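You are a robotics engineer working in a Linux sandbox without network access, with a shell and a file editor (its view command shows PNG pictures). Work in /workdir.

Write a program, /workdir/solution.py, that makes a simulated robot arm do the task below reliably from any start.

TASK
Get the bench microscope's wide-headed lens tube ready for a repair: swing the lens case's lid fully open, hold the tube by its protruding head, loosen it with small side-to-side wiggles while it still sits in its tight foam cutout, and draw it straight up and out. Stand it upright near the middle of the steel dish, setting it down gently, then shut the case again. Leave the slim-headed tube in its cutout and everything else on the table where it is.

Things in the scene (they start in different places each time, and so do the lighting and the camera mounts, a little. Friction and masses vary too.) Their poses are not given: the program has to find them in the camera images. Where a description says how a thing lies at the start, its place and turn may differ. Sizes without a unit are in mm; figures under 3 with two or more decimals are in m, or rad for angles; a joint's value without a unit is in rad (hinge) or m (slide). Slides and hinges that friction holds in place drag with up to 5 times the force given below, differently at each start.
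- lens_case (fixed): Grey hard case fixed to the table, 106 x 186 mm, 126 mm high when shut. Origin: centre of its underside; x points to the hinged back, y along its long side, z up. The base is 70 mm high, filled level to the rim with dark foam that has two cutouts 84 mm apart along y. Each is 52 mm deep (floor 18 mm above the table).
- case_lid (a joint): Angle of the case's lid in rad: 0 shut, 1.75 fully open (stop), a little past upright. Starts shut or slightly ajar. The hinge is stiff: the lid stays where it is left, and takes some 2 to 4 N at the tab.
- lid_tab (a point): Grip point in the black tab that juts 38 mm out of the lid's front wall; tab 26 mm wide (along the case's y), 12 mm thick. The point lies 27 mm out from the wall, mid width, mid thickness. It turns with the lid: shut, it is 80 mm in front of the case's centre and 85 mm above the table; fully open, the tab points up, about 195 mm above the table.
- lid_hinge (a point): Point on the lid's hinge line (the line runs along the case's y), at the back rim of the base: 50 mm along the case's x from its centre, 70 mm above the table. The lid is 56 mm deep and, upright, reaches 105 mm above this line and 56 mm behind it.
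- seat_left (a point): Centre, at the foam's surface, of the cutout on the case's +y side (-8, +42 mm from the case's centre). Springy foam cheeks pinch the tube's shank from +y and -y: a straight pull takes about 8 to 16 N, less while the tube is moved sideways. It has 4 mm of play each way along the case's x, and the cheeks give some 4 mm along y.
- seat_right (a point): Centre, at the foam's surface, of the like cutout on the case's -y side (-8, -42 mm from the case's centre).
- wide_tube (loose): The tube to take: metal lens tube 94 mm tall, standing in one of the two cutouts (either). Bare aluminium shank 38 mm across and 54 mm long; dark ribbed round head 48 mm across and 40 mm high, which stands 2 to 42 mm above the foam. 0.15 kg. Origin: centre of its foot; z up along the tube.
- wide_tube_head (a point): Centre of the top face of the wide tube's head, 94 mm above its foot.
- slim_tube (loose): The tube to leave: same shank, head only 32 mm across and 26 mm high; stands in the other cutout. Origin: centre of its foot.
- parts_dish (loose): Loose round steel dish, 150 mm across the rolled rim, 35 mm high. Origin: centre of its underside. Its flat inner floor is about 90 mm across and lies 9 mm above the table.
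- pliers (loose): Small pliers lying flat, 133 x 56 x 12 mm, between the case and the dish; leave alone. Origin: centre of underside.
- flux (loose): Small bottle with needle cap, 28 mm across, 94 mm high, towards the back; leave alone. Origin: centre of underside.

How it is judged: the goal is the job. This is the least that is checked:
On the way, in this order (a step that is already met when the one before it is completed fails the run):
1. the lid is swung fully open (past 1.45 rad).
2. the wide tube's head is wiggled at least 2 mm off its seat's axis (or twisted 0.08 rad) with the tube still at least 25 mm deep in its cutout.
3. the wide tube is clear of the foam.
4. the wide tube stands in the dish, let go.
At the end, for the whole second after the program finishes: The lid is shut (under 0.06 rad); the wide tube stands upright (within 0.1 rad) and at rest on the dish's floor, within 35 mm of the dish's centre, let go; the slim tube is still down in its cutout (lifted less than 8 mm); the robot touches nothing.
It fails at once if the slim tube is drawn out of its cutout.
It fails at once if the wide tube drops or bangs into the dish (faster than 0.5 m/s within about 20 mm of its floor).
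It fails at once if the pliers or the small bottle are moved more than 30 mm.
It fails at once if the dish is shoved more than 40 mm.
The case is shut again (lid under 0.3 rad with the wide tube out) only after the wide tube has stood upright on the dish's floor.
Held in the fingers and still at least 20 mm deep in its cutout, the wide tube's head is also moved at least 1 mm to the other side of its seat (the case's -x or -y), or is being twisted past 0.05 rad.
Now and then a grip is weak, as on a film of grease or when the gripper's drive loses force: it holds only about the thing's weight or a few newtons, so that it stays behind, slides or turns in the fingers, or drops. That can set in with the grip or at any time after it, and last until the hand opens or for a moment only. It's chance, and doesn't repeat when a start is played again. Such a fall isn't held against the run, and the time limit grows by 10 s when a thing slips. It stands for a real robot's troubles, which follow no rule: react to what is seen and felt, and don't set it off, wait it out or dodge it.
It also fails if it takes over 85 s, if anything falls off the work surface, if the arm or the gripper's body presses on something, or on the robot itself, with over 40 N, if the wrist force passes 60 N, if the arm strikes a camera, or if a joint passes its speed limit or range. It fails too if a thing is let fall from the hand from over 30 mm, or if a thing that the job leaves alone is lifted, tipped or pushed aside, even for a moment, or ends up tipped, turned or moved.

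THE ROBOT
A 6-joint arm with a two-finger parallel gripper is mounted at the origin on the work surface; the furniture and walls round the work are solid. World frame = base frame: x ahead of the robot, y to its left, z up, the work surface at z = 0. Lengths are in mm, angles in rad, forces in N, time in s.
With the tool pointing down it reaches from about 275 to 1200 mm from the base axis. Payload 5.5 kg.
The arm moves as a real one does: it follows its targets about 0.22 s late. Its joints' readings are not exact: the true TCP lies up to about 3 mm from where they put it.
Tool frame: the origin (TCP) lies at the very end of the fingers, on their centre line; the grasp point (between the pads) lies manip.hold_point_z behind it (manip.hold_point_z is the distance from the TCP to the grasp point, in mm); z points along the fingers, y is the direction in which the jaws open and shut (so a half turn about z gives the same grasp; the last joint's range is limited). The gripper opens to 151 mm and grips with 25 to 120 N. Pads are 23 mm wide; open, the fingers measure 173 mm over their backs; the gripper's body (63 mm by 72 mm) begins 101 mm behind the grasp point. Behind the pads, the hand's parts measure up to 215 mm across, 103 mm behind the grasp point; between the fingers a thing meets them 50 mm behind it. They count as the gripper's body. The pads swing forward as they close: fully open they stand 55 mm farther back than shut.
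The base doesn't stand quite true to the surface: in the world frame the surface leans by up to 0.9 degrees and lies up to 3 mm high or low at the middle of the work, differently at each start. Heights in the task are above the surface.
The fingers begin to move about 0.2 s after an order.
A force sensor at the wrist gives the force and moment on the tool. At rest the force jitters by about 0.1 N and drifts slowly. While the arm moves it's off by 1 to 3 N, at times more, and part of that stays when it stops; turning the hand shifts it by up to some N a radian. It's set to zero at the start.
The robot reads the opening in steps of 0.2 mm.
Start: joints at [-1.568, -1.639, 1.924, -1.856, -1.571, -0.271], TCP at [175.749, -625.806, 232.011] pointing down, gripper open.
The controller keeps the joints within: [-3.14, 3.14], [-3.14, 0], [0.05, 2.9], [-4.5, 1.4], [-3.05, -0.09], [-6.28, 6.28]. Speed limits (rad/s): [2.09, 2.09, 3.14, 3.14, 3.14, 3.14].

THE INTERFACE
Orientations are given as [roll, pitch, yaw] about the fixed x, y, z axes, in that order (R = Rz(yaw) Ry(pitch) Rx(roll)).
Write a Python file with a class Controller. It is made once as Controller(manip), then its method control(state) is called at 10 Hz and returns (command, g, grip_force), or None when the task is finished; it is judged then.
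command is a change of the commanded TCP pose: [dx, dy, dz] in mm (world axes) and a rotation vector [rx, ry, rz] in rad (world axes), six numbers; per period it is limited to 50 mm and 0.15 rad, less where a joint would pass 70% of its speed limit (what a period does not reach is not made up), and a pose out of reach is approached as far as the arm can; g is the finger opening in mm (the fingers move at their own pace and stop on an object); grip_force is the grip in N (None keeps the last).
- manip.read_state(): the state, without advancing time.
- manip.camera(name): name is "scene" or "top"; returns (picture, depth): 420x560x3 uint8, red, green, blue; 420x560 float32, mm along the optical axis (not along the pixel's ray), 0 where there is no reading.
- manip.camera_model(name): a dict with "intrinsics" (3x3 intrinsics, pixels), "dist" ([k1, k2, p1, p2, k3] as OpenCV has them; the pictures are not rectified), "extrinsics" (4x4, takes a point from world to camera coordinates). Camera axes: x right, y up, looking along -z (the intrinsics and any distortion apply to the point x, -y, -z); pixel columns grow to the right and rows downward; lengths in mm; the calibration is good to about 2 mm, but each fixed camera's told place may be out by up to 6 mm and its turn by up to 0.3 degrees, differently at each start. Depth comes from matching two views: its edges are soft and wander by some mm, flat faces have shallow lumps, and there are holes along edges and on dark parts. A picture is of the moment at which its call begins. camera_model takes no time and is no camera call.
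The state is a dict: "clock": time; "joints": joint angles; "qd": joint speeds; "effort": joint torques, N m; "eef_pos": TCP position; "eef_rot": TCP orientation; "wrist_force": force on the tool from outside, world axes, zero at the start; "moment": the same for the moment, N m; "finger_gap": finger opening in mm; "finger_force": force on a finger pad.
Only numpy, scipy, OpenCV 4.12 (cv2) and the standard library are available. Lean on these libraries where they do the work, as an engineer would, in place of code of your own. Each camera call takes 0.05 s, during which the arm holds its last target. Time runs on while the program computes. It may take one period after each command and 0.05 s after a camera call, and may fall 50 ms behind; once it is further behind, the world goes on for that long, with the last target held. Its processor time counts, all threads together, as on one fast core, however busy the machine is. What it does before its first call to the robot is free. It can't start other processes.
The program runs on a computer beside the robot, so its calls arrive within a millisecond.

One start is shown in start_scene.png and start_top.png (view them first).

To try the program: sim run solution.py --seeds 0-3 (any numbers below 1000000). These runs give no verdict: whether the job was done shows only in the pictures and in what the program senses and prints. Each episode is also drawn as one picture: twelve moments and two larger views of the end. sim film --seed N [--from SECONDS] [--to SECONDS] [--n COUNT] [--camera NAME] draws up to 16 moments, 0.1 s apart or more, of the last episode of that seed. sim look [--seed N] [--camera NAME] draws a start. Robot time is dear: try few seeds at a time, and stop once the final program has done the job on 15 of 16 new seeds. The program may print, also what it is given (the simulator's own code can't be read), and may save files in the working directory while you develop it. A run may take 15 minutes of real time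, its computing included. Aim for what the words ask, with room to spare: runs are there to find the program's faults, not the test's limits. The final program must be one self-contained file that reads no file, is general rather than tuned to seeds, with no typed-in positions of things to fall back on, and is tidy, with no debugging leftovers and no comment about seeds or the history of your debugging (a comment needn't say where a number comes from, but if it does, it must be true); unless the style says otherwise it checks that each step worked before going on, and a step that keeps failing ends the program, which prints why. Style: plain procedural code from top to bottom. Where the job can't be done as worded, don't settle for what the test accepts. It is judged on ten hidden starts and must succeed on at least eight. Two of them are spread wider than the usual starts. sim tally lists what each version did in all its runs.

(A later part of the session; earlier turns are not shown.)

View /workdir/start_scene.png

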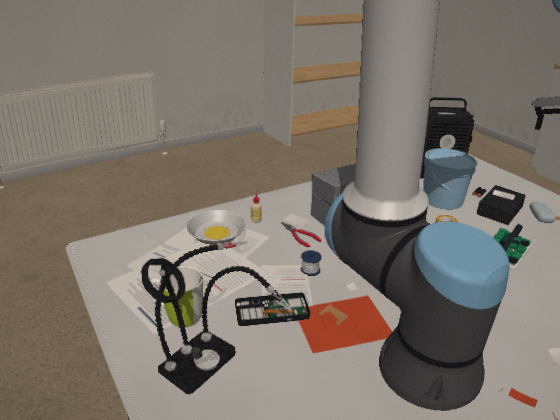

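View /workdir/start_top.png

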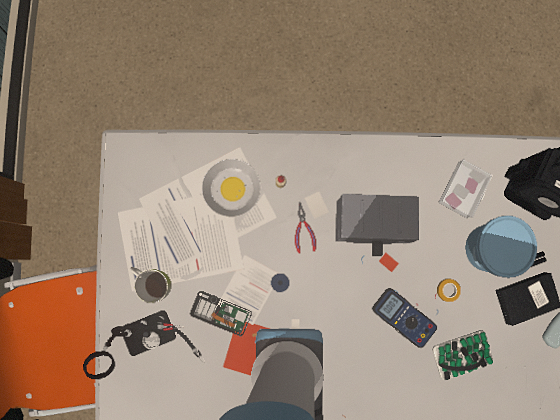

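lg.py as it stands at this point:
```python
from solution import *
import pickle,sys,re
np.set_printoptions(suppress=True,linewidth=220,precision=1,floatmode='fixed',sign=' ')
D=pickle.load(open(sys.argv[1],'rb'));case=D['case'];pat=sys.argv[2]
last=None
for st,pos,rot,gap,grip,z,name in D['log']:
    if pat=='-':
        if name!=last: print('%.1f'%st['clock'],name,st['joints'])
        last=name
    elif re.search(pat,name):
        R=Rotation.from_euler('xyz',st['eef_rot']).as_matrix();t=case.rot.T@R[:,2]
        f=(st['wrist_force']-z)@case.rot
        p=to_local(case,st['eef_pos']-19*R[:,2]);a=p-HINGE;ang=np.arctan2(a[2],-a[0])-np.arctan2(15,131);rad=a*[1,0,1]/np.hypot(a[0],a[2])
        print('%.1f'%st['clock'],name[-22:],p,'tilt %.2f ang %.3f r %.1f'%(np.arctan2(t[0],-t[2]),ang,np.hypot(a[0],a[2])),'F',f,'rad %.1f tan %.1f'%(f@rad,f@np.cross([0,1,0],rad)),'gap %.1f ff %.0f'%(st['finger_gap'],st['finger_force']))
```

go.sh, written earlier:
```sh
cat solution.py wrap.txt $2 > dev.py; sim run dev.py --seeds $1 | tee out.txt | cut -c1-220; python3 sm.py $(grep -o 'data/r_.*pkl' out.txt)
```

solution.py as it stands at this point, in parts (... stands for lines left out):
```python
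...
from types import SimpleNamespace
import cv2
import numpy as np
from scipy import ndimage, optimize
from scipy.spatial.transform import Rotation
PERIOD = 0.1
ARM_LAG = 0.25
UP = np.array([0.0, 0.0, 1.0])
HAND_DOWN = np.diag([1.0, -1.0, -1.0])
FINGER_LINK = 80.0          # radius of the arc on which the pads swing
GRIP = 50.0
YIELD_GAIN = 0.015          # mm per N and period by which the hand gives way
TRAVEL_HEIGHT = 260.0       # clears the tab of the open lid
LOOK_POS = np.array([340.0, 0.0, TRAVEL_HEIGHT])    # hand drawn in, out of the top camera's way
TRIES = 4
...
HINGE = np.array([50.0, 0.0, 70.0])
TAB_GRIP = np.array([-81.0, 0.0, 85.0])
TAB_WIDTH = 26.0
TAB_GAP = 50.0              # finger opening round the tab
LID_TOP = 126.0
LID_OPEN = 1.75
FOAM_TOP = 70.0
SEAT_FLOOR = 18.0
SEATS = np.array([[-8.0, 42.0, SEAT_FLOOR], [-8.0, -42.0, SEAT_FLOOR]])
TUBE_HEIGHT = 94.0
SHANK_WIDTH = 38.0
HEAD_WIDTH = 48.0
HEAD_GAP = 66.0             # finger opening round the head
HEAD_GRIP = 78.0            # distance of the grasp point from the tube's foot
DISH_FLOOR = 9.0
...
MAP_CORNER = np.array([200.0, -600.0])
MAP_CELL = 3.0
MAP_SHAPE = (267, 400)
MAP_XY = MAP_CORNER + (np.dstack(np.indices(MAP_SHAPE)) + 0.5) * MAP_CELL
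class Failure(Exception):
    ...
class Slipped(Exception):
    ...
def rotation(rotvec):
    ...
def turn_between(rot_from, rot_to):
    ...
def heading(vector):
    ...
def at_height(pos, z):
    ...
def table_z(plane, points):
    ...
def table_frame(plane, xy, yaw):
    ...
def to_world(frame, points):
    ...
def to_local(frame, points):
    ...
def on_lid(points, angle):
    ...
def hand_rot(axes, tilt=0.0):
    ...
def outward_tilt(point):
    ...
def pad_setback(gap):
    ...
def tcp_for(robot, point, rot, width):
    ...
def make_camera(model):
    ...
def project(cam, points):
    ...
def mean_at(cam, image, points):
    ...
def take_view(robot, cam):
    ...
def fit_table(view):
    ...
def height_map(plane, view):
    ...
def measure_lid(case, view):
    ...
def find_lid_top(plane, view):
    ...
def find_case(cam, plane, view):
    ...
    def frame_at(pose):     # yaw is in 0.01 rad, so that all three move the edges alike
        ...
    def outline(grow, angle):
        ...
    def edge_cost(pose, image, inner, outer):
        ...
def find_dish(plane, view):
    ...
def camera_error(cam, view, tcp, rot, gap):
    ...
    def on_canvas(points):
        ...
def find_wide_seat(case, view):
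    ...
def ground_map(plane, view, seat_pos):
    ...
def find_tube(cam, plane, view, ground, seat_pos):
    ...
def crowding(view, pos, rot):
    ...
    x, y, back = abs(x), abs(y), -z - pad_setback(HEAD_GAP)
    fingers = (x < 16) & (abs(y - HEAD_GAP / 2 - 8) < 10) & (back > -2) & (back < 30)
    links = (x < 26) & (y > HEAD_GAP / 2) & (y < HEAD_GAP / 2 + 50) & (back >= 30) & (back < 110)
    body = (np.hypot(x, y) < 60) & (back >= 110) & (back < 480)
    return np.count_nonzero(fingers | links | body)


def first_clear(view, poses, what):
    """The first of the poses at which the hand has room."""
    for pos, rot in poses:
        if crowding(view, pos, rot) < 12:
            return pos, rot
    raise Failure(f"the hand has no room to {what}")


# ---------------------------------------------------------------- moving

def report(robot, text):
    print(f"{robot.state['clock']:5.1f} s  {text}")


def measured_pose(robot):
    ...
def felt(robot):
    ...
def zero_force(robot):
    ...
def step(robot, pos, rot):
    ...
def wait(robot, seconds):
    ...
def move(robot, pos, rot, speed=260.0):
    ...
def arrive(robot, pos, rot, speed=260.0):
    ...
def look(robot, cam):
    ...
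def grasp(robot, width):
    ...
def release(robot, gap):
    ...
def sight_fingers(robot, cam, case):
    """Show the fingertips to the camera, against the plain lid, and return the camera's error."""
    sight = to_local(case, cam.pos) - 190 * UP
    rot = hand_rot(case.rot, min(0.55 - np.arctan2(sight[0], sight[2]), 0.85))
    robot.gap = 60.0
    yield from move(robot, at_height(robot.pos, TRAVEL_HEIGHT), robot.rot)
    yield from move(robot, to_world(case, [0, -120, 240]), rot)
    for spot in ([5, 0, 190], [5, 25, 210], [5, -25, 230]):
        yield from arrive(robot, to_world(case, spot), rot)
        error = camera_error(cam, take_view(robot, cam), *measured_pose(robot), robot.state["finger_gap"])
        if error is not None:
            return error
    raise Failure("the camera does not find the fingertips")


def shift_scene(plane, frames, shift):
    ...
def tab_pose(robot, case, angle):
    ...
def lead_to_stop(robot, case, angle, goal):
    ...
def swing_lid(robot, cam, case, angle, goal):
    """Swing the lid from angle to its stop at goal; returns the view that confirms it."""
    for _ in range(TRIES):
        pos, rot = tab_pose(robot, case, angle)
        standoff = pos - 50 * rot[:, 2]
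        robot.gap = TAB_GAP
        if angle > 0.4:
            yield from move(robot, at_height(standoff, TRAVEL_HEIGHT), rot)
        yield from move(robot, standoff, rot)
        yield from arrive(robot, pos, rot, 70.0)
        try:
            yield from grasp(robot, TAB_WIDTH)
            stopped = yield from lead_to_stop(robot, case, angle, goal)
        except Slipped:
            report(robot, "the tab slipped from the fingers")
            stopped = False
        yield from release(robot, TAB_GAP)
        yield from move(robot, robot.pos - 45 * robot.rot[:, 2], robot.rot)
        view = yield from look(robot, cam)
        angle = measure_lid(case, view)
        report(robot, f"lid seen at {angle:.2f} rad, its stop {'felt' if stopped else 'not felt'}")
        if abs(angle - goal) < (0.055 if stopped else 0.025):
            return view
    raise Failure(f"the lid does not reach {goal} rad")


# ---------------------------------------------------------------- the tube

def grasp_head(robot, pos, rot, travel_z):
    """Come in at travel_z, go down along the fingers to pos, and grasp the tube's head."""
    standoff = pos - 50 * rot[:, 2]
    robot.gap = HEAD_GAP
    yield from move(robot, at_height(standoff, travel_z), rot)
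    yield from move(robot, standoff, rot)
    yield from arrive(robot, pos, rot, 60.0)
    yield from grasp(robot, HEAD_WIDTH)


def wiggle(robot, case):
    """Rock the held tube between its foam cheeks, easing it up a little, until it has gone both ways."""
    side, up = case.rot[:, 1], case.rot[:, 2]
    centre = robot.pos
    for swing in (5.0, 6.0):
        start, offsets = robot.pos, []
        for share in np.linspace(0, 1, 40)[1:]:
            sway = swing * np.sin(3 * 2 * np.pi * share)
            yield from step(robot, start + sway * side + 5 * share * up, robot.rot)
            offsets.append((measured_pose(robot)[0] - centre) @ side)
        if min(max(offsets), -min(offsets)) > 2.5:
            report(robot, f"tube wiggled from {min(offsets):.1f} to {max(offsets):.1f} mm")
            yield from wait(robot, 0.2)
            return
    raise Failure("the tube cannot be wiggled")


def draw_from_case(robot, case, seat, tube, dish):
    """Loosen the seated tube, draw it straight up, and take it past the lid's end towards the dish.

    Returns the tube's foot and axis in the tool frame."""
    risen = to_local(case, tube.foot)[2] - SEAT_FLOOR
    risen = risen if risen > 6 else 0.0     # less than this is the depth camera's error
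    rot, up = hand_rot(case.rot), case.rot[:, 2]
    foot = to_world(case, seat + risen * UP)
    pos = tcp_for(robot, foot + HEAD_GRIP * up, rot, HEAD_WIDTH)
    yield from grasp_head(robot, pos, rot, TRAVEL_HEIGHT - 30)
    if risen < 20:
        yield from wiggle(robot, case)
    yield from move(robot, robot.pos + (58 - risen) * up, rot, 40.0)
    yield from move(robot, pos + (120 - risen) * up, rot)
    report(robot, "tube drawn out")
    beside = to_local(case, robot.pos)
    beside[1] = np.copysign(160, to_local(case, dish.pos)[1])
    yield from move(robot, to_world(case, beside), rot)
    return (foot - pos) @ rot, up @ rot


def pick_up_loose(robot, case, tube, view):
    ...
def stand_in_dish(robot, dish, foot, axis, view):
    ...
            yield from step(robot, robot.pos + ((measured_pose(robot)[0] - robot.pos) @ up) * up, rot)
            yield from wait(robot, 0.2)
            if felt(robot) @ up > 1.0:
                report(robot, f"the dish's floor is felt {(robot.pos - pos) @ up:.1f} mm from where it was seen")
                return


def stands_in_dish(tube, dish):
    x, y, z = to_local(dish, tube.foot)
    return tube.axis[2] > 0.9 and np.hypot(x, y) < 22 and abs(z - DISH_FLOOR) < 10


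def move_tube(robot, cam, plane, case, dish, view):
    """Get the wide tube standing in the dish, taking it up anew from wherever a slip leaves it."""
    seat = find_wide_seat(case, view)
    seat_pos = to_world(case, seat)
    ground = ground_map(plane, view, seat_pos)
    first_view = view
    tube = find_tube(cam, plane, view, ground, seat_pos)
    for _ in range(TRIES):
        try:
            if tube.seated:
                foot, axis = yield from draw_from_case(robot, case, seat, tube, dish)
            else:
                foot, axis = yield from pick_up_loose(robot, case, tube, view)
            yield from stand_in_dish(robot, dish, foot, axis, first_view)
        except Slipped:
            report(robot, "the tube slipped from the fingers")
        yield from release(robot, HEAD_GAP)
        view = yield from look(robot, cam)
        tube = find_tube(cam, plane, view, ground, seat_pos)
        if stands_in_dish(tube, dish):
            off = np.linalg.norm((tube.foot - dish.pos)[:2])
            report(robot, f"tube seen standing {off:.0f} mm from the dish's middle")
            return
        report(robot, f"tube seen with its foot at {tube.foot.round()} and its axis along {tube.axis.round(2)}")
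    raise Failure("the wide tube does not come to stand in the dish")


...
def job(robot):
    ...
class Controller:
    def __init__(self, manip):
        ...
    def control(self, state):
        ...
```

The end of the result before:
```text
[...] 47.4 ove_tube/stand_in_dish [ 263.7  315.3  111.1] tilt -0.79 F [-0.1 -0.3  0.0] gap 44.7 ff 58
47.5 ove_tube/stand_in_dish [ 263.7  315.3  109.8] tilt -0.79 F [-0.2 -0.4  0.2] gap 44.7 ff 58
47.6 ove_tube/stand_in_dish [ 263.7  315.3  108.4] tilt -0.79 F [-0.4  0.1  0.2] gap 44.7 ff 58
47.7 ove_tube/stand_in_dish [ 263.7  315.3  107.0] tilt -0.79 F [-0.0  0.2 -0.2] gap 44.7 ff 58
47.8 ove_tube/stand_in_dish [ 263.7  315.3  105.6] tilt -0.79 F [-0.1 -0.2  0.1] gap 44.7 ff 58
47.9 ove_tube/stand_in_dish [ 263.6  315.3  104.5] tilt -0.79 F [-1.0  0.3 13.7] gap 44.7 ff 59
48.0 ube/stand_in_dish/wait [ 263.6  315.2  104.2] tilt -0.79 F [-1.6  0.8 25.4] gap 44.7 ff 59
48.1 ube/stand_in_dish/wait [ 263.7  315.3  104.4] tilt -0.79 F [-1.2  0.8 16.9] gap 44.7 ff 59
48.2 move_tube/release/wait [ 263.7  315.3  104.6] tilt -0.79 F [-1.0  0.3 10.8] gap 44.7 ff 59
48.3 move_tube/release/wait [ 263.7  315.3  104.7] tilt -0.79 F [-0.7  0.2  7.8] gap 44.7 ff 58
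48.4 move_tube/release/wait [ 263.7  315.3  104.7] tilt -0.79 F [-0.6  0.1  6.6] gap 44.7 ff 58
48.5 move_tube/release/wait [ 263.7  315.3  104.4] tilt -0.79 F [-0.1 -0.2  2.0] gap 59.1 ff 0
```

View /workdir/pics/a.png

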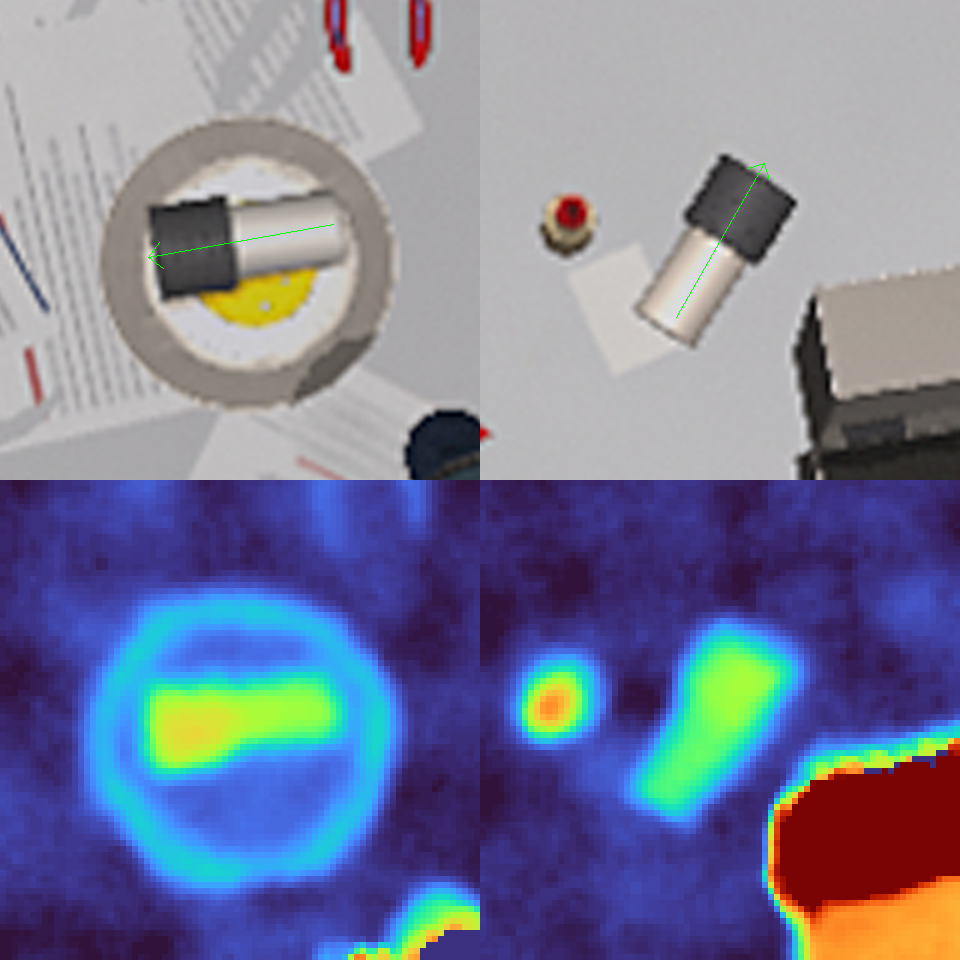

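```bash
cd /workdir; python3 - <<'E'
s=open('solution.py').read()
a=s.index("def first_clear");b=s.index("# ---------------------------------------------------------------- moving")
s=s[:a]+'''def first_clear(view, poses):
    """The first of the poses at which the hand has room, or None."""
    return next((pose for pose in poses if crowding(view, *pose) < 12), None)


'''+s[b:]
a=s.index("def grasp_head");b=s.index("def wiggle")
s=s[:a]+'''def grasp_tube(robot, pos, rot, width, travel_z):
    """Come in at travel_z, go down along the fingers to pos, and grasp."""
    standoff = pos - 50 * rot[:, 2]
    robot.gap = HEAD_GAP
    yield from move(robot, at_height(standoff, travel_z), rot)
    yield from move(robot, standoff, rot)
    yield from arrive(robot, pos, rot, 60.0)
    yield from grasp(robot, width)


def lower_into_dish(robot, dish, pos, rot):
    """Carry what is held over to pos and lower it slowly until the dish's floor is felt."""
    up = dish.rot[:, 2]
    yield from move(robot, at_height(pos, robot.pos[2]), rot)
    yield from arrive(robot, pos + 35 * up, rot)    # room for a tube that has slid down in the fingers
    while (left := (robot.pos - pos) @ up) > -14:
        yield from step(robot, robot.pos - (12.0 if left > 6 else 4.0) * PERIOD * up, rot)
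        if felt(robot) @ up > 2.5:
            yield from step(robot, robot.pos + ((measured_pose(robot)[0] - robot.pos) @ up) * up, rot)
            yield from wait(robot, 0.2)
            if felt(robot) @ up > 1.0:
                report(robot, f"dish's floor felt {(robot.pos - pos) @ up:.1f} mm from where it was seen")
                return
    report(robot, "dish's floor not felt, though the tube must be down on it")


def stand_in_dish(robot, dish, foot, axis, bare_view):
    """Stand the held tube in the dish's middle. Its foot and axis are given in the tool frame."""
    if axis[2] < -0.99:
        rots = [rotation(yaw * dish.rot[:, 2]) @ robot.rot for yaw in (0, 0.5, -0.5, 1.0, -1.0)]
    else:
        # A hand that holds the tube aslant reaches in from beyond the dish.
        tilt = np.arctan2(axis[0], -axis[2])
        rots = [hand_rot(dish.rot @ rotation((heading(dish.pos) + yaw) * UP), tilt)
                for yaw in (0, 0.3, -0.3, 0.6, -0.6, 0.9, -0.9)]
    floor = to_world(dish, DISH_FLOOR * UP)
    pose = first_clear(bare_view, [(floor - rot @ foot, rot) for rot in rots])
    if pose is None:
        raise Failure("the hand has no room at the dish")
    yield from lower_into_dish(robot, dish, *pose)


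'''+s[b:]
a=s.index("def draw_from_case");b=s.index("def stands_in_dish")
s=s[:a]+'''def take_from_case(robot, case, seat, tube, dish, bare_view):
    """Loosen the seated tube, draw it straight up, and take it round the lid's end to the dish."""
    risen = to_local(case, tube.foot)[2] - SEAT_FLOOR
    risen = risen if risen > 6 else 0.0     # less than this may be the depth camera's error
    rot, up = hand_rot(case.rot), case.rot[:, 2]
    foot = to_world(case, seat + risen * UP)
    pos = tcp_for(robot, foot + HEAD_GRIP * up, rot, HEAD_WIDTH)
    yield from grasp_tube(robot, pos, rot, HEAD_WIDTH, TRAVEL_HEIGHT - 30)
    if risen < 20:
        yield from wiggle(robot, case)
    yield from move(robot, robot.pos + (58 - risen) * up, rot, 40.0)
    yield from move(robot, pos + (120 - risen) * up, rot)
    report(robot, "tube drawn out")
    beside = to_local(case, robot.pos)
    beside[1] = np.copysign(160, to_local(case, dish.pos)[1])
    yield from move(robot, to_world(case, beside), rot)
    yield from stand_in_dish(robot, dish, (foot - pos) @ rot, up @ rot, bare_view)


def loose_grasp(robot, view, point, rots, width):
    """A free pose with the pads on point, held back enough to keep the fingertips off the ground."""
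    return first_clear(view, [(tcp_for(robot, point - back * rot[:, 2], rot, width), rot)
                              for back in (9, 13) for rot in rots])


def lift_loose(robot, pos, rot, width):
    yield from grasp_tube(robot, pos, rot, width, TRAVEL_HEIGHT)
    yield from move(robot, robot.pos + 20 * UP, rot, 40.0)
    yield from move(robot, at_height(robot.pos, TRAVEL_HEIGHT + 30), rot)


def take_fallen(robot, tube, dish, view, bare_view):
    """Take the tube from where it stands or lies and stand it in the dish.

    If it lies with its head boxed in, only lay it in the dish, where the head can be reached."""
    lying = tube.axis[2] < 0.9
    head = tube.foot + (HEAD_GRIP - 10) * tube.axis
    if lying:
        # The more the fingers tilt towards the foot, the less they must once the tube is upright.
        axes = rotation(heading(-tube.axis) * UP)
        rots = [hand_rot(axes, share * outward_tilt(head)) for share in (1, 0.6, 0.3)]
    else:
        rots = [hand_rot(rotation(yaw * UP)) for yaw in (0, 0.5, -0.5, 1.0, -1.0, 1.5)]
    if pose := loose_grasp(robot, view, head, rots, HEAD_WIDTH):
        pos, rot = pose
        yield from lift_loose(robot, pos, rot, HEAD_WIDTH)
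        if lying:
            yield from move(robot, robot.pos, HAND_DOWN)    # keeps the last joint from winding up
        yield from stand_in_dish(robot, dish, (tube.foot - pos) @ rot, tube.axis @ rot, bare_view)
        return

    shank = tube.foot + 22 * tube.axis
    axes = rotation(heading(tube.axis * np.sign(tube.axis[0])) * UP)
    rots = [hand_rot(axes, share * outward_tilt(shank) * np.sign(tube.axis[0])) for share in (0, 0.5, 1)]
    pose = loose_grasp(robot, view, shank, rots, SHANK_WIDTH) if lying else None
    if pose is None:
        raise Failure("the hand has no room to take up the fallen tube")
    pos, rot = pose
    yield from lift_loose(robot, pos, rot, SHANK_WIDTH)
    middle = tube.foot + TUBE_HEIGHT / 2 * tube.axis
    yield from lower_into_dish(robot, dish, pos - middle + to_world(dish, (DISH_FLOOR + HEAD_WIDTH / 2) * UP), rot)


'''+s[b:]
a=s.index("    first_view = view\n");b=s.index("        except Slipped:\n            report(robot, \"the tube")
s=s[:a]+'''    bare_view = view    # shows the dish while it is empty
    tube = find_tube(cam, plane, view, ground, seat_pos)
    for _ in range(TRIES):
        try:
            if tube.seated:
                yield from take_from_case(robot, case, seat, tube, dish, bare_view)
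            else:
                yield from take_fallen(robot, tube, dish, view, bare_view)
'''+s[b:]
s=s.replace("0.055 if stopped else 0.025","0.055 if stopped else 0.015")
open('solution.py','w').write(s)
E
cat > ik.py <<'E'
from solution import *
import pickle,itertools
d=[180.7,0,0,174.15,119.85,116.55];a=[0,-612.7,-571.55,0,0,0];al=[np.pi/2,0,0,np.pi/2,-np.pi/2,0]
def fk(q,L):
    T=np.diag([-1.,-1,1,1]);P=[]
    for i in range(6):
        c,s,ca,sa=np.cos(q[i]),np.sin(q[i]),np.cos(al[i]),np.sin(al[i])
        T=T@np.array([[c,-s*ca,s*sa,a[i]*c],[s,c*ca,-c*sa,a[i]*s],[0,sa,ca,d[i]],[0,0,0,1]]);P.append(T[:3,3])
    return T[:3,3]+L*T[:3,2],T[:3,:3],P
D=pickle.load(open('data/r_13790.pkl','rb'));st=D['log'][0][0]
p,R,_=fk(st['joints'],0);L=p[2]-st['eef_pos'][2];R0=R.T@Rotation.from_euler('xyz',st['eef_rot']).as_matrix()
print(L,max(np.linalg.norm(fk(l[0]['joints'],L)[0]-l[0]['eef_pos']) for l in D['log']))
def ik(p,R,q):
    f=lambda q:(lambda o:np.r_[o[0]-p,300*turn_between(R,o[1]@R0)])(fk(q,L))
    r=optimize.least_squares(f,q);return r.x,np.linalg.norm(r.fun)
rb=SimpleNamespace(manip=SimpleNamespace(hold_point_z=18));np.set_printoptions(precision=2,suppress=True)
for x,y,yaw in itertools.product((400,450,700),(-360,-80,80,340),(-.6,.6)):
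    case=table_frame(np.zeros(3),np.array([x,y*1.]),yaw);q=np.array([np.arctan2(y,x)-.4,-2,2.3,-2,-1.57,0])
    sight=to_local(case,np.array([410,15,1410]))-190*UP;rot=hand_rot(case.rot,min(.55-np.arctan2(sight[0],sight[2]),.85))
    poses=[(to_world(case,[0,-120,240]),rot),(to_world(case,[5,0,190]),rot)];p,R=tab_pose(rb,case,0);poses.append((p-50*R[:,2],R))
    poses+=[tab_pose(rb,case,t) for t in np.linspace(0,1.8,7)];p,R=poses[-1];poses.append((at_height(p-50*R[:,2],260),R))
    Q=[];E=[];W=[]
    for p,R in poses:
        q,e=ik(p,R,q);Q.append(q);E.append(e);P=fk(q,L)[2];W.append(np.linalg.norm(P[2]-P[0]))
    Q=np.array(Q);print(x,y,yaw,'err %.1f'%max(E),'q3',Q[:,2].min().round(2),Q[:,2].max().round(2),'at',Q[:,2].argmax(),'q2',Q[:,1].min().round(2),'q4',Q[:,3].min().round(2),Q[:,3].max().round(2),'q5',Q[:,4].min().round(2),Q[:,4].max().round(2),'w1-sh',round(min(W)))
E
python3 ik.py
```

```text
282.45778997667804 1.1507245093298404
400 -360 -0.6 err 0.0 q3 0.95 2.69 at 3 q2 -2.33 q4 -2.41 -0.41 q5 -1.81 -0.92 w1-sh 266
400 -360 0.6 err 0.0 q3 1.65 2.3 at 3 q2 -1.84 q4 -2.02 -0.98 q5 -2.45 -1.12 w1-sh 485
400 -80 -0.6 err 9.8 q3 1.43 2.47 at 0 q2 -4.02 q4 -1.2 -0.25 q5 -1.97 -0.99 w1-sh 395
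400 -80 0.6 err 0.0 q3 1.5 2.6 at 3 q2 -2.36 q4 -1.92 -0.53 q5 -2.17 -1.08 w1-sh 317
400 80 -0.6 err 0.0 q3 1.5 2.64 at 3 q2 -2.79 q4 -2.25 -0.54 q5 -1.87 -1.41 w1-sh 297
400 80 0.6 err 0.0 q3 1.36 2.66 at 3 q2 -2.65 q4 -1.86 -0.47 q5 -1.97 -1.0 w1-sh 285
400 340 -0.6 err 0.0 q3 1.61 2.39 at 3 q2 -2.15 q4 -2.35 -0.78 q5 -2.09 -1.11 w1-sh 438
400 340 0.6 err 0.0 q3 0.98 2.7 at 3 q2 -2.41 q4 -2.58 -0.4 q5 -1.69 -1.04 w1-sh 264
450 -360 -0.6 err 0.0 q3 0.84 2.72 at 3 q2 -2.28 q4 -2.68 -0.42 q5 -1.77 -0.95 w1-sh 249
450 -360 0.6 err 0.0 q3 1.57 2.27 at 3 q2 -1.78 q4 -2.01 -1.02 q5 -2.41 -1.04 w1-sh 499
450 -80 -0.6 err 0.0 q3 1.24 2.66 at 1 q2 -2.79 q4 -2.47 -0.43 q5 -1.61 -1.17 w1-sh 284
450 -80 0.6 err 0.0 q3 1.38 2.58 at 3 q2 -2.24 q4 -1.98 -0.52 q5 -2.16 -1.04 w1-sh 332
450 80 -0.6 err 0.0 q3 1.38 2.61 at 3 q2 -2.58 q4 -2.39 -0.52 q5 -1.9 -1.39 w1-sh 311
450 80 0.6 err 0.0 q3 1.24 2.63 at 3 q2 -2.48 q4 -2.02 -0.42 q5 -1.98 -0.96 w1-sh 304
450 340 -0.6 err 0.0 q3 1.51 2.36 at 3 q2 -2.07 q4 -2.43 -0.81 q5 -2.18 -1.12 w1-sh 450
450 340 0.6 err 0.0 q3 0.87 2.72 at 3 q2 -2.29 q4 -2.72 -0.41 q5 -1.71 -1.03 w1-sh 250
700 -360 -0.6 err 45.5 q3 0.0 2.59 at 2 q2 -1.68 q4 -3.41 -0.27 q5 -1.63 -1.26 w1-sh 323
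700 -360 0.6 err 0.0 q3 0.91 2.1 at 3 q2 -1.47 q4 -2.14 -0.83 q5 -2.3 -0.84 w1-sh 590
700 -80 -0.6 err 0.0 q3 0.6 2.61 at 2 q2 -1.9 q4 -3.36 -0.49 q5 -1.9 -1.44 w1-sh 316
700 -80 0.6 err 0.0 q3 0.82 2.47 at 3 q2 -1.71 q4 -2.47 -0.68 q5 -2.09 -0.82 w1-sh 392
700 80 -0.6 err 0.0 q3 0.78 2.48 at 3 q2 -1.88 q4 -3.17 -0.59 q5 -2.12 -1.32 w1-sh 386
700 80 0.6 err 0.0 q3 0.63 2.6 at 3 q2 -1.83 q4 -2.77 -0.55 q5 -1.97 -0.84 w1-sh 320
700 340 -0.6 err 0.0 q3 0.86 2.16 at 3 q2 -1.68 q4 -2.74 -0.67 q5 -2.29 -1.12 w1-sh 560
700 340 0.6 err 36.6 q3 -0.0 2.61 at 2 q2 -1.68 q4 -3.27 -0.27 q5 -1.78 -1.0 w1-sh 313
```

```bash
cd /workdir; python3 - <<'E'
s=open('solution.py').read()
a=s.index("    sight = to_local(case, cam.pos)");b=s.index("        yield from arrive(robot, to_world(case, spot), rot)")
s=s[:a]+'''    sight = to_local(case, cam.pos) - 190 * UP
    rot = hand_rot(case.rot, np.clip(0.5 - np.arctan2(sight[0], sight[2]), 0.45, 0.85))
    halfway = rotation((heading(robot.pos) + heading(case.pos)) / 2 * UP)
    robot.gap = 60.0
    yield from move(robot, halfway @ [560, 0, TRAVEL_HEIGHT + 20], halfway @ HAND_DOWN)
    for spot in ([10, 0, 190], [10, 25, 210], [10, -25, 230]):
'''+s[b:]
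s=s.replace('''    yield from lower_into_dish(robot, dish, pos - middle + to_world(dish, (DISH_FLOOR + HEAD_WIDTH / 2) * UP), rot)
''','''    laid = to_world(dish, (DISH_FLOOR + HEAD_WIDTH / 2) * UP)
    yield from lower_into_dish(robot, dish, pos + laid - middle, rot)
''')
s=s.replace('''    axes = rotation(heading(tube.axis * np.sign(tube.axis[0])) * UP)
    rots = [hand_rot(axes, share * outward_tilt(shank) * np.sign(tube.axis[0])) for share in (0, 0.5, 1)]
''','''    axes = rotation(heading(tube.axis) * UP)
    rots = [hand_rot(axes, share * outward_tilt(shank)) for share in (0, 0.5, 1)]
''')
open('solution.py','w').write(s)
E
(cat inj0.txt; echo "FAULTS=[(lambda n,s:n.endswith('lower_into_dish/move'),3)]") > injC.txt
(cat inj0.txt; echo "FAULTS=[(lambda n,s:'lead' in n and s.robot.state['clock']>35,14)]") > injD.txt
bash go.sh 7 injC.txt;  bash go.sh 10 injD.txt
```

```text
seed 7: ran (82.2 s, 0.25 s of it while the program computed)
  peaks (forces smoothed over 0.04 s; joint_speed as a share of its limit): {'wrist_N': 34.36, 'joint_speed': 0.66}
  printed:
      3.5 s  case at [ 528. -158.   -2.], lid at 0.00 rad, dish at [460. 121.   2.]
     15.8 s  lid seen at 1.75 rad, its stop felt
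     24.0 s  tube wiggled from -3.3 to 3.2 mm
     26.2 s  tube drawn out
    INJECT 27.1 move_tube/take_from_case/stand_in_dish/lower_into_dish/move [541.  -6. 195.]
     27.4 s  the tube slipped from the fingers
     29.5 s  tube seen with its foot at [543.  18.  18.] and its axis along [ 0.55 -0.83  0.09]
     42.9 s  dish's floor felt -1.3 mm from where it was seen
     46.1 s  tube seen with its foot at [432. 160.  28.] and its axis along [ 0.46 -0.88  0.08]
     62.1 s  dish's floor felt 7.8 mm from where it was seen
     65.4 s  tube seen standing 6 mm from the dish's middle
     80.8 s  lid seen at 0.00 rad, its stop felt
     80.8 s  done
    data/r_13588.pkl
seed 7 drawn, picture: /workdir/pics/film_23_7.png
1 run
data/r_13588.pkl yaw -0.16 cam err [ 3.4 -0.1 -3.9]
  joints [-1.57 -2.42  0.98 -2.41 -1.81 -2.54] [ 0.04 -0.72  2.71 -0.5  -1.13  0.91]
  5.8-7.0 swing_lid/grasp F 8 qd 0.00 
  7.2-12.2 swing_lid/lead_to_stop F 17 qd 0.21 tilt change 1.695 endF 13 ff 53
  12.2-12.6 swing_lid/release F 14 qd 0.01 
  13.2-15.8 swing_lid/look F 2 qd 0.66 
  20.1-24.1 move_tube/take_from_case/wiggle F 15 qd 0.02 
  24.2-26.8 move_tube/take_from_case F 12 qd 0.20 
  56.5-62.0 move_tube/take_fallen/stand_in_dish/lower_into_dish F 28 qd 0.37 
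  62.1-62.4 move_tube/release F 12 qd 0.00 
  65.4-68.8 swing_lid F 3 qd 0.63 
  70.0-77.5 swing_lid/lead_to_stop F 26 qd 0.21 tilt change 1.758 endF 26 ff 55
  77.5-77.8 swing_lid/release F 36 qd 0.01 
seed 10: ran (62.46 s, 0.26 s of it while the program computed)
  peaks (forces smoothed over 0.04 s; joint_speed as a share of its limit): {'wrist_N': 36.53, 'joint_speed': 0.64}
  printed:
      4.7 s  case at [498. 215.   3.], lid at 0.18 rad, dish at [ 448. -326.   -3.]
     18.0 s  lid seen at 1.75 rad, its stop felt
     26.1 s  tube wiggled from -3.2 to 3.6 mm
     28.3 s  tube drawn out
     35.2 s  dish's floor felt 3.2 mm from where it was seen
     38.4 s  tube seen standing 5 mm from the dish's middle
    INJECT 44.8583 swing_lid/lead_to_stop [518. 211. 191.]
     45.2 s  the tab slipped from the fingers
     47.9 s  lid seen at 1.21 rad, its stop not felt
     61.0 s  lid seen at 0.00 rad, its stop felt
     61.0 s  done
    data/r_13964.pkl
seed 10 drawn, picture: /workdir/pics/film_24_10.png
1 run
data/r_13964.pkl yaw -0.22 cam err [ 0.6 -0.6 -1.3]
  joints [-1.57 -2.33  1.15 -2.66 -1.79 -0.73] [ 0.34 -0.82  2.64 -0.57 -1.42  0.51]
  7.9-14.2 swing_lid/lead_to_stop F 13 qd 0.21 tilt change 1.581 endF 7 ff 54
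  14.3-14.6 swing_lid/release F 9 qd 0.01 
  15.2-17.9 swing_lid/look F 3 qd 0.61 
  22.2-26.2 move_tube/take_from_case/wiggle F 15 qd 0.02 
  26.3-28.9 move_tube/take_from_case F 12 qd 0.23 
  29.0-35.1 move_tube/take_from_case/stand_in_dish/lower_into_dish F 11 qd 0.34 
  38.4-41.9 swing_lid F 2 qd 0.60 
  42.0-43.5 swing_lid/grasp F 16 qd 0.00 
  47.9-50.6 swing_lid F 3 qd 0.62 
  50.7-52.1 swing_lid/grasp F 13 qd 0.00 
  52.2-57.6 swing_lid/lead_to_stop F 29 qd 0.22 tilt change 1.214 endF 29 ff 54
  57.7-58.0 swing_lid/release F 38 qd 0.01 
  58.6-60.9 swing_lid/look F 3 qd 0.63
```

```bash
cd /workdir; for f in 13964 13588 13770; do python3 lg.py data/r_$f.pkl 'swing_lid/(lead|release)' | tail -n 28 | cut -c1-5,27-; echo; done
```

```text
55.3 p [-79.7   0.4  96.3] tilt 0.37 ang 0.086 r 132.4 F [ 4.2  0.4 -3.6] rad -4.8 tan -2.7 gap 23.6 ff 54
55.4 p [-79.9   0.4  95.5] tilt 0.38 ang 0.080 r 132.4 F [ 2.5  0.4 -2.8] rad -3.0 tan -2.3 gap 23.6 ff 55
55.5 p [-80.0   0.4  94.9] tilt 0.38 ang 0.075 r 132.3 F [ 1.2 -0.0 -2.3] rad -1.6 tan -2.0 gap 23.6 ff 55
55.6 p [-80.1   0.4  94.4] tilt 0.38 ang 0.071 r 132.3 F [ 0.3  0.1 -1.8] rad -0.6 tan -1.7 gap 23.6 ff 55
55.7 p [-80.1   0.4  93.8] tilt 0.39 ang 0.067 r 132.3 F [-0.6  0.2 -1.8] rad 0.3 tan -1.8 gap 23.6 ff 55
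55.8 p [-80.2   0.4  93.3] tilt 0.39 ang 0.063 r 132.3 F [-1.0  0.1 -1.6] rad 0.7 tan -1.8 gap 23.6 ff 55
55.9 p [-80.3   0.4  92.9] tilt 0.39 ang 0.060 r 132.3 F [-0.9  0.1 -1.3] rad 0.7 tan -1.4 gap 23.6 ff 55
56.0 p [-80.4   0.4  92.4] tilt 0.40 ang 0.056 r 132.3 F [-0.8 -0.0 -1.5] rad 0.5 tan -1.6 gap 23.6 ff 55
56.1 p [-80.5   0.4  92.0] tilt 0.40 ang 0.053 r 132.3 F [-0.7 -0.1 -1.3] rad 0.5 tan -1.4 gap 23.6 ff 55
56.2 p [-80.5   0.4  91.5] tilt 0.40 ang 0.049 r 132.3 F [-0.6  0.1 -1.6] rad 0.3 tan -1.6 gap 23.6 ff 55
56.3 p [-80.6   0.4  91.0] tilt 0.41 ang 0.046 r 132.3 F [-0.7 -0.0 -1.7] rad 0.4 tan -1.7 gap 23.6 ff 55
56.4 p [-80.7   0.4  90.6] tilt 0.41 ang 0.042 r 132.3 F [-0.7 -0.1 -1.9] rad 0.4 tan -1.9 gap 23.6 ff 55
56.5 p [-80.8   0.4  90.1] tilt 0.41 ang 0.039 r 132.3 F [-0.9 -0.2 -1.7] rad 0.6 tan -1.8 gap 23.6 ff 55
56.6 p [-80.8   0.4  89.7] tilt 0.42 ang 0.035 r 132.3 F [-0.5  0.0 -1.9] rad 0.2 tan -2.0 gap 23.6 ff 55
56.7 p [-80.9   0.4  89.2] tilt 0.42 ang 0.032 r 132.3 F [-0.5 -0.2 -1.6] rad 0.2 tan -1.7 gap 23.6 ff 55
56.8 p [-81.0   0.4  88.8] tilt 0.42 ang 0.028 r 132.3 F [-0.5  0.2 -1.7] rad 0.2 tan -1.8 gap 23.6 ff 55
56.9 p [-81.0   0.4  88.3] tilt 0.43 ang 0.025 r 132.3 F [-0.6  0.1 -1.9] rad 0.3 tan -1.9 gap 23.6 ff 55
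57.0 p [-81.1   0.4  87.9] tilt 0.43 ang 0.021 r 132.3 F [-0.4 -0.0 -1.8] rad 0.2 tan -1.8 gap 23.6 ff 55
57.1 p [-81.2   0.4  87.4] tilt 0.44 ang 0.018 r 132.3 F [-0.3 -0.0 -2.0] rad 0.0 tan -2.0 gap 23.6 ff 55
57.2 p [-81.2   0.4  86.9] tilt 0.44 ang 0.014 r 132.3 F [-0.5 -0.1 -1.9] rad 0.2 tan -2.0 gap 23.6 ff 55
57.3 p [-81.3   0.4  86.4] tilt 0.44 ang 0.011 r 132.3 F [-0.2  0.0 -2.1] rad -0.0 tan -2.1 gap 23.6 ff 55
57.4 p [-81.4   0.4  86.0] tilt 0.45 ang 0.007 r 132.3 F [-0.2 -0.0 -2.0] rad -0.0 tan -2.0 gap 23.6 ff 55
57.5 p [-81.3   0.4  85.7] tilt 0.45 ang 0.005 r 132.3 F [-9.1 -2.7  8.6] rad 10.0 tan 7.4 gap 23.6 ff 57
57.6 p [-81.3   0.5  85.5] tilt 0.45 ang 0.004 r 132.2 F [-19.6  -6.4  20.7] rad 21.9 tan 18.3 gap 23.6 ff 59
57.7 t [-81.3   0.5  85.5] tilt 0.46 ang 0.003 r 132.2 F [-24.9  -8.3  27.1] rad 27.9 tan 24.0 gap 23.6 ff 60
57.8 t [-81.4   0.5  85.7] tilt 0.46 ang 0.005 r 132.3 F [-9.2 -3.9 10.0] rad 10.4 tan 8.8 gap 23.6 ff 57
57.9 t [-81.4   0.4  85.9] tilt 0.46 ang 0.006 r 132.4 F [ 4.1  0.4 -4.1] rad -4.6 tan -3.6 gap 23.6 ff 54
58.0 t [-81.3   0.5  86.2] tilt 0.46 ang 0.009 r 132.3 F [-0.1  0.1 -0.1] rad 0.0 tan -0.1 gap 37.8 ff 0

75.2 p [-84.0  -0.8 101.1] tilt 0.35 ang 0.114 r 137.5 F [-2.1 -1.5  1.1] rad 2.3 tan 0.6 gap 23.4 ff 55
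75.2 p [-84.1  -0.8 100.6] tilt 0.36 ang 0.110 r 137.6 F [-1.5 -1.3  1.3] rad 1.8 tan 0.9 gap 23.4 ff 55
75.3 p [-84.2  -0.8 100.1] tilt 0.36 ang 0.106 r 137.6 F [-1.2 -1.3  1.0] rad 1.4 tan 0.7 gap 23.4 ff 55
75.5 p [-84.3  -0.8  99.7] tilt 0.36 ang 0.103 r 137.6 F [-0.8 -1.1  0.7] rad 1.0 tan 0.5 gap 23.4 ff 55
75.5 p [-84.4  -0.9  99.2] tilt 0.37 ang 0.100 r 137.6 F [-1.0 -1.0  0.8] rad 1.2 tan 0.6 gap 23.4 ff 55
75.7 p [-84.5  -0.9  98.7] tilt 0.37 ang 0.096 r 137.6 F [-0.8 -0.8  0.8] rad 0.9 tan 0.6 gap 23.4 ff 55
75.8 p [-84.6  -0.9  98.3] tilt 0.37 ang 0.093 r 137.6 F [-0.8 -0.7  1.1] rad 1.0 tan 0.9 gap 23.4 ff 55
75.8 p [-84.7  -0.9  97.8] tilt 0.38 ang 0.090 r 137.6 F [-1.1 -0.8  1.0] rad 1.2 tan 0.7 gap 23.4 ff 55
76.0 p [-84.8  -0.9  97.4] tilt 0.38 ang 0.086 r 137.6 F [-1.3 -0.7  0.5] rad 1.4 tan 0.2 gap 23.4 ff 55
76.0 p [-84.9  -0.9  96.9] tilt 0.39 ang 0.083 r 137.6 F [-1.3 -0.7  1.2] rad 1.6 tan 0.9 gap 23.4 ff 55
76.2 p [-85.0  -0.9  96.4] tilt 0.39 ang 0.079 r 137.6 F [-1.3 -0.6  1.0] rad 1.4 tan 0.7 gap 23.4 ff 55
76.2 p [-85.1  -0.9  96.0] tilt 0.39 ang 0.076 r 137.6 F [-1.3 -0.5  1.1] rad 1.5 tan 0.8 gap 23.4 ff 55
76.3 p [-85.2  -0.9  95.5] tilt 0.40 ang 0.073 r 137.6 F [-1.6 -0.6  0.9] rad 1.8 tan 0.6 gap 23.4 ff 55
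76.5 p [-85.3  -0.9  95.1] tilt 0.40 ang 0.069 r 137.6 F [-1.4 -0.3  0.6] rad 1.4 tan 0.4 gap 23.4 ff 55
76.5 p [-85.4  -0.9  94.6] tilt 0.40 ang 0.066 r 137.6 F [-1.3 -0.3  0.7] rad 1.4 tan 0.5 gap 23.4 ff 55
76.7 p [-85.5  -0.9  94.1] tilt 0.41 ang 0.062 r 137.6 F [-1.5 -0.2  0.9] rad 1.6 tan 0.7 gap 23.4 ff 55
76.8 p [-85.5  -0.9  93.7] tilt 0.41 ang 0.059 r 137.6 F [-1.4 -0.1  1.1] rad 1.6 tan 0.9 gap 23.4 ff 55
76.8 p [-85.6  -0.9  93.2] tilt 0.41 ang 0.056 r 137.6 F [-1.6 -0.3  1.2] rad 1.8 tan 0.9 gap 23.4 ff 55
77.0 p [-85.7  -0.9  92.8] tilt 0.42 ang 0.052 r 137.6 F [-1.6 -0.2  1.0] rad 1.7 tan 0.8 gap 23.4 ff 55
77.0 p [-85.8  -0.9  92.3] tilt 0.42 ang 0.049 r 137.6 F [-1.7 -0.3  1.0] rad 1.8 tan 0.7 gap 23.4 ff 55
77.2 p [-85.9  -0.9  91.9] tilt 0.42 ang 0.046 r 137.6 F [-1.4 -0.2  1.1] rad 1.6 tan 0.8 gap 23.4 ff 55
77.2 p [-85.9  -1.0  91.4] tilt 0.43 ang 0.042 r 137.6 F [-1.3 -0.3  0.9] rad 1.4 tan 0.7 gap 23.4 ff 55
77.3 p [-86.0  -1.0  91.0] tilt 0.43 ang 0.039 r 137.6 F [-5.3  1.2  6.2] rad 6.2 tan 5.4 gap 23.4 ff 56
77.5 p [-85.9  -1.1  90.9] tilt 0.43 ang 0.038 r 137.5 F [-16.5   6.6  19.1] rad 19.3 tan 16.4 gap 23.4 ff 58
77.5 t [-85.9  -1.1  90.8] tilt 0.44 ang 0.038 r 137.5 F [-23.2   9.8  26.4] rad 26.9 tan 22.6 gap 23.4 ff 59
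77.7 t [-86.0  -1.1  91.0] tilt 0.44 ang 0.039 r 137.6 F [-9.0  4.5  9.6] rad 10.4 tan 8.1 gap 23.4 ff 56
77.8 t [-86.1  -1.0  91.2] tilt 0.44 ang 0.040 r 137.7 F [ 3.2 -0.5 -3.9] rad -3.8 tan -3.4 gap 23.4 ff 54
77.8 t [-86.0  -1.0  91.5] tilt 0.44 ang 0.043 r 137.7 F [-0.3 -0.2  0.1] rad 0.3 tan 0.0 gap 37.6 ff 0

52.7 p [-87.3   0.8  98.0] tilt 0.42 ang 0.087 r 140.1 F [-2.8 -0.8 -2.8] rad 2.2 tan -3.4 gap 23.2 ff 54
52.8 p [-87.4   0.8  97.6] tilt 0.42 ang 0.084 r 140.1 F [-2.5 -1.0 -2.7] rad 2.0 tan -3.1 gap 23.2 ff 55
52.9 p [-87.5   0.8  97.1] tilt 0.42 ang 0.081 r 140.1 F [-2.8 -0.9 -2.9] rad 2.1 tan -3.4 gap 23.2 ff 55
53.0 p [-87.6   0.8  96.6] tilt 0.43 ang 0.077 r 140.1 F [-2.8 -0.8 -2.8] rad 2.2 tan -3.3 gap 23.2 ff 55
53.1 p [-87.7   0.8  96.2] tilt 0.43 ang 0.074 r 140.2 F [-2.9 -0.6 -2.9] rad 2.3 tan -3.4 gap 23.2 ff 55
53.2 p [-87.8   0.8  95.7] tilt 0.43 ang 0.071 r 140.2 F [-2.9 -0.8 -2.9] rad 2.3 tan -3.4 gap 23.2 ff 55
53.3 p [-87.9   0.8  95.3] tilt 0.44 ang 0.067 r 140.2 F [-3.0 -0.5 -2.9] rad 2.4 tan -3.4 gap 23.2 ff 55
53.4 p [-88.0   0.8  94.8] tilt 0.44 ang 0.064 r 140.2 F [-2.9 -0.3 -2.7] rad 2.4 tan -3.2 gap 23.2 ff 55
53.5 p [-88.1   0.8  94.4] tilt 0.44 ang 0.061 r 140.2 F [-2.8 -0.7 -2.9] rad 2.3 tan -3.4 gap 23.2 ff 55
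53.6 p [-88.2   0.8  93.9] tilt 0.45 ang 0.057 r 140.2 F [-2.7 -0.6 -3.1] rad 2.2 tan -3.5 gap 23.2 ff 55
53.7 p [-88.3   0.8  93.5] tilt 0.45 ang 0.054 r 140.2 F [-2.8 -0.4 -2.9] rad 2.2 tan -3.3 gap 23.2 ff 55
53.8 p [-88.3   0.8  93.0] tilt 0.46 ang 0.051 r 140.2 F [-2.7 -0.7 -2.9] rad 2.2 tan -3.3 gap 23.2 ff 55
53.9 p [-88.4   0.8  92.5] tilt 0.46 ang 0.047 r 140.3 F [-3.0 -0.5 -3.1] rad 2.5 tan -3.6 gap 23.2 ff 55
54.0 p [-88.5   0.8  92.1] tilt 0.46 ang 0.044 r 140.3 F [-2.6 -0.3 -3.0] rad 2.1 tan -3.3 gap 23.2 ff 55
54.1 p [-88.6   0.7  91.6] tilt 0.47 ang 0.041 r 140.3 F [-2.9 -0.6 -2.9] rad 2.4 tan -3.4 gap 23.2 ff 55
54.2 p [-88.7   0.8  91.2] tilt 0.47 ang 0.037 r 140.3 F [-2.7 -0.5 -2.8] rad 2.3 tan -3.2 gap 23.2 ff 55
54.3 p [-88.8   0.7  90.7] tilt 0.47 ang 0.034 r 140.3 F [-2.7 -0.6 -2.9] rad 2.3 tan -3.3 gap 23.2 ff 55
54.4 p [-88.9   0.7  90.3] tilt 0.48 ang 0.031 r 140.3 F [-2.6 -0.3 -2.9] rad 2.2 tan -3.3 gap 23.2 ff 55
54.5 p [-88.9   0.7  89.8] tilt 0.48 ang 0.028 r 140.3 F [-2.8 -0.4 -3.1] rad 2.3 tan -3.5 gap 23.2 ff 55
54.6 p [-89.0   0.7  89.3] tilt 0.48 ang 0.024 r 140.3 F [-2.8 -0.4 -3.1] rad 2.3 tan -3.5 gap 23.2 ff 55
54.7 p [-89.1   0.7  88.9] tilt 0.49 ang 0.021 r 140.4 F [-2.7 -0.2 -3.1] rad 2.3 tan -3.4 gap 23.2 ff 55
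54.8 p [-89.2   0.7  88.4] tilt 0.49 ang 0.018 r 140.4 F [-2.6 -0.1 -3.2] rad 2.2 tan -3.5 gap 23.2 ff 55
54.9 p [-89.2   0.7  88.0] tilt 0.49 ang 0.015 r 140.4 F [-6.3  2.3  2.8] rad 6.6 tan 2.0 gap 23.2 ff 55
55.0 p [-89.2   0.6  87.8] tilt 0.50 ang 0.014 r 140.3 F [-15.4   8.4  14.5] rad 17.2 tan 12.4 gap 23.2 ff 57
55.1 t [-89.2   0.5  87.7] tilt 0.50 ang 0.013 r 140.3 F [-20.9  12.5  21.9] rad 23.5 tan 19.1 gap 23.2 ff 59
55.2 t [-89.3   0.6  87.9] tilt 0.50 ang 0.014 r 140.4 F [-8.2  6.0  7.4] rad 9.1 tan 6.3 gap 23.2 ff 56
55.3 t [-89.4   0.8  88.1] tilt 0.50 ang 0.015 r 140.5 F [ 3.6 -1.1 -5.5] rad -4.3 tan -5.0 gap 23.2 ff 54
55.4 t [-89.2   0.6  88.6] tilt 0.51 ang 0.019 r 140.4 F [-0.1 -0.0  0.4] rad 0.1 tan 0.4 gap 37.4 ff 0
```

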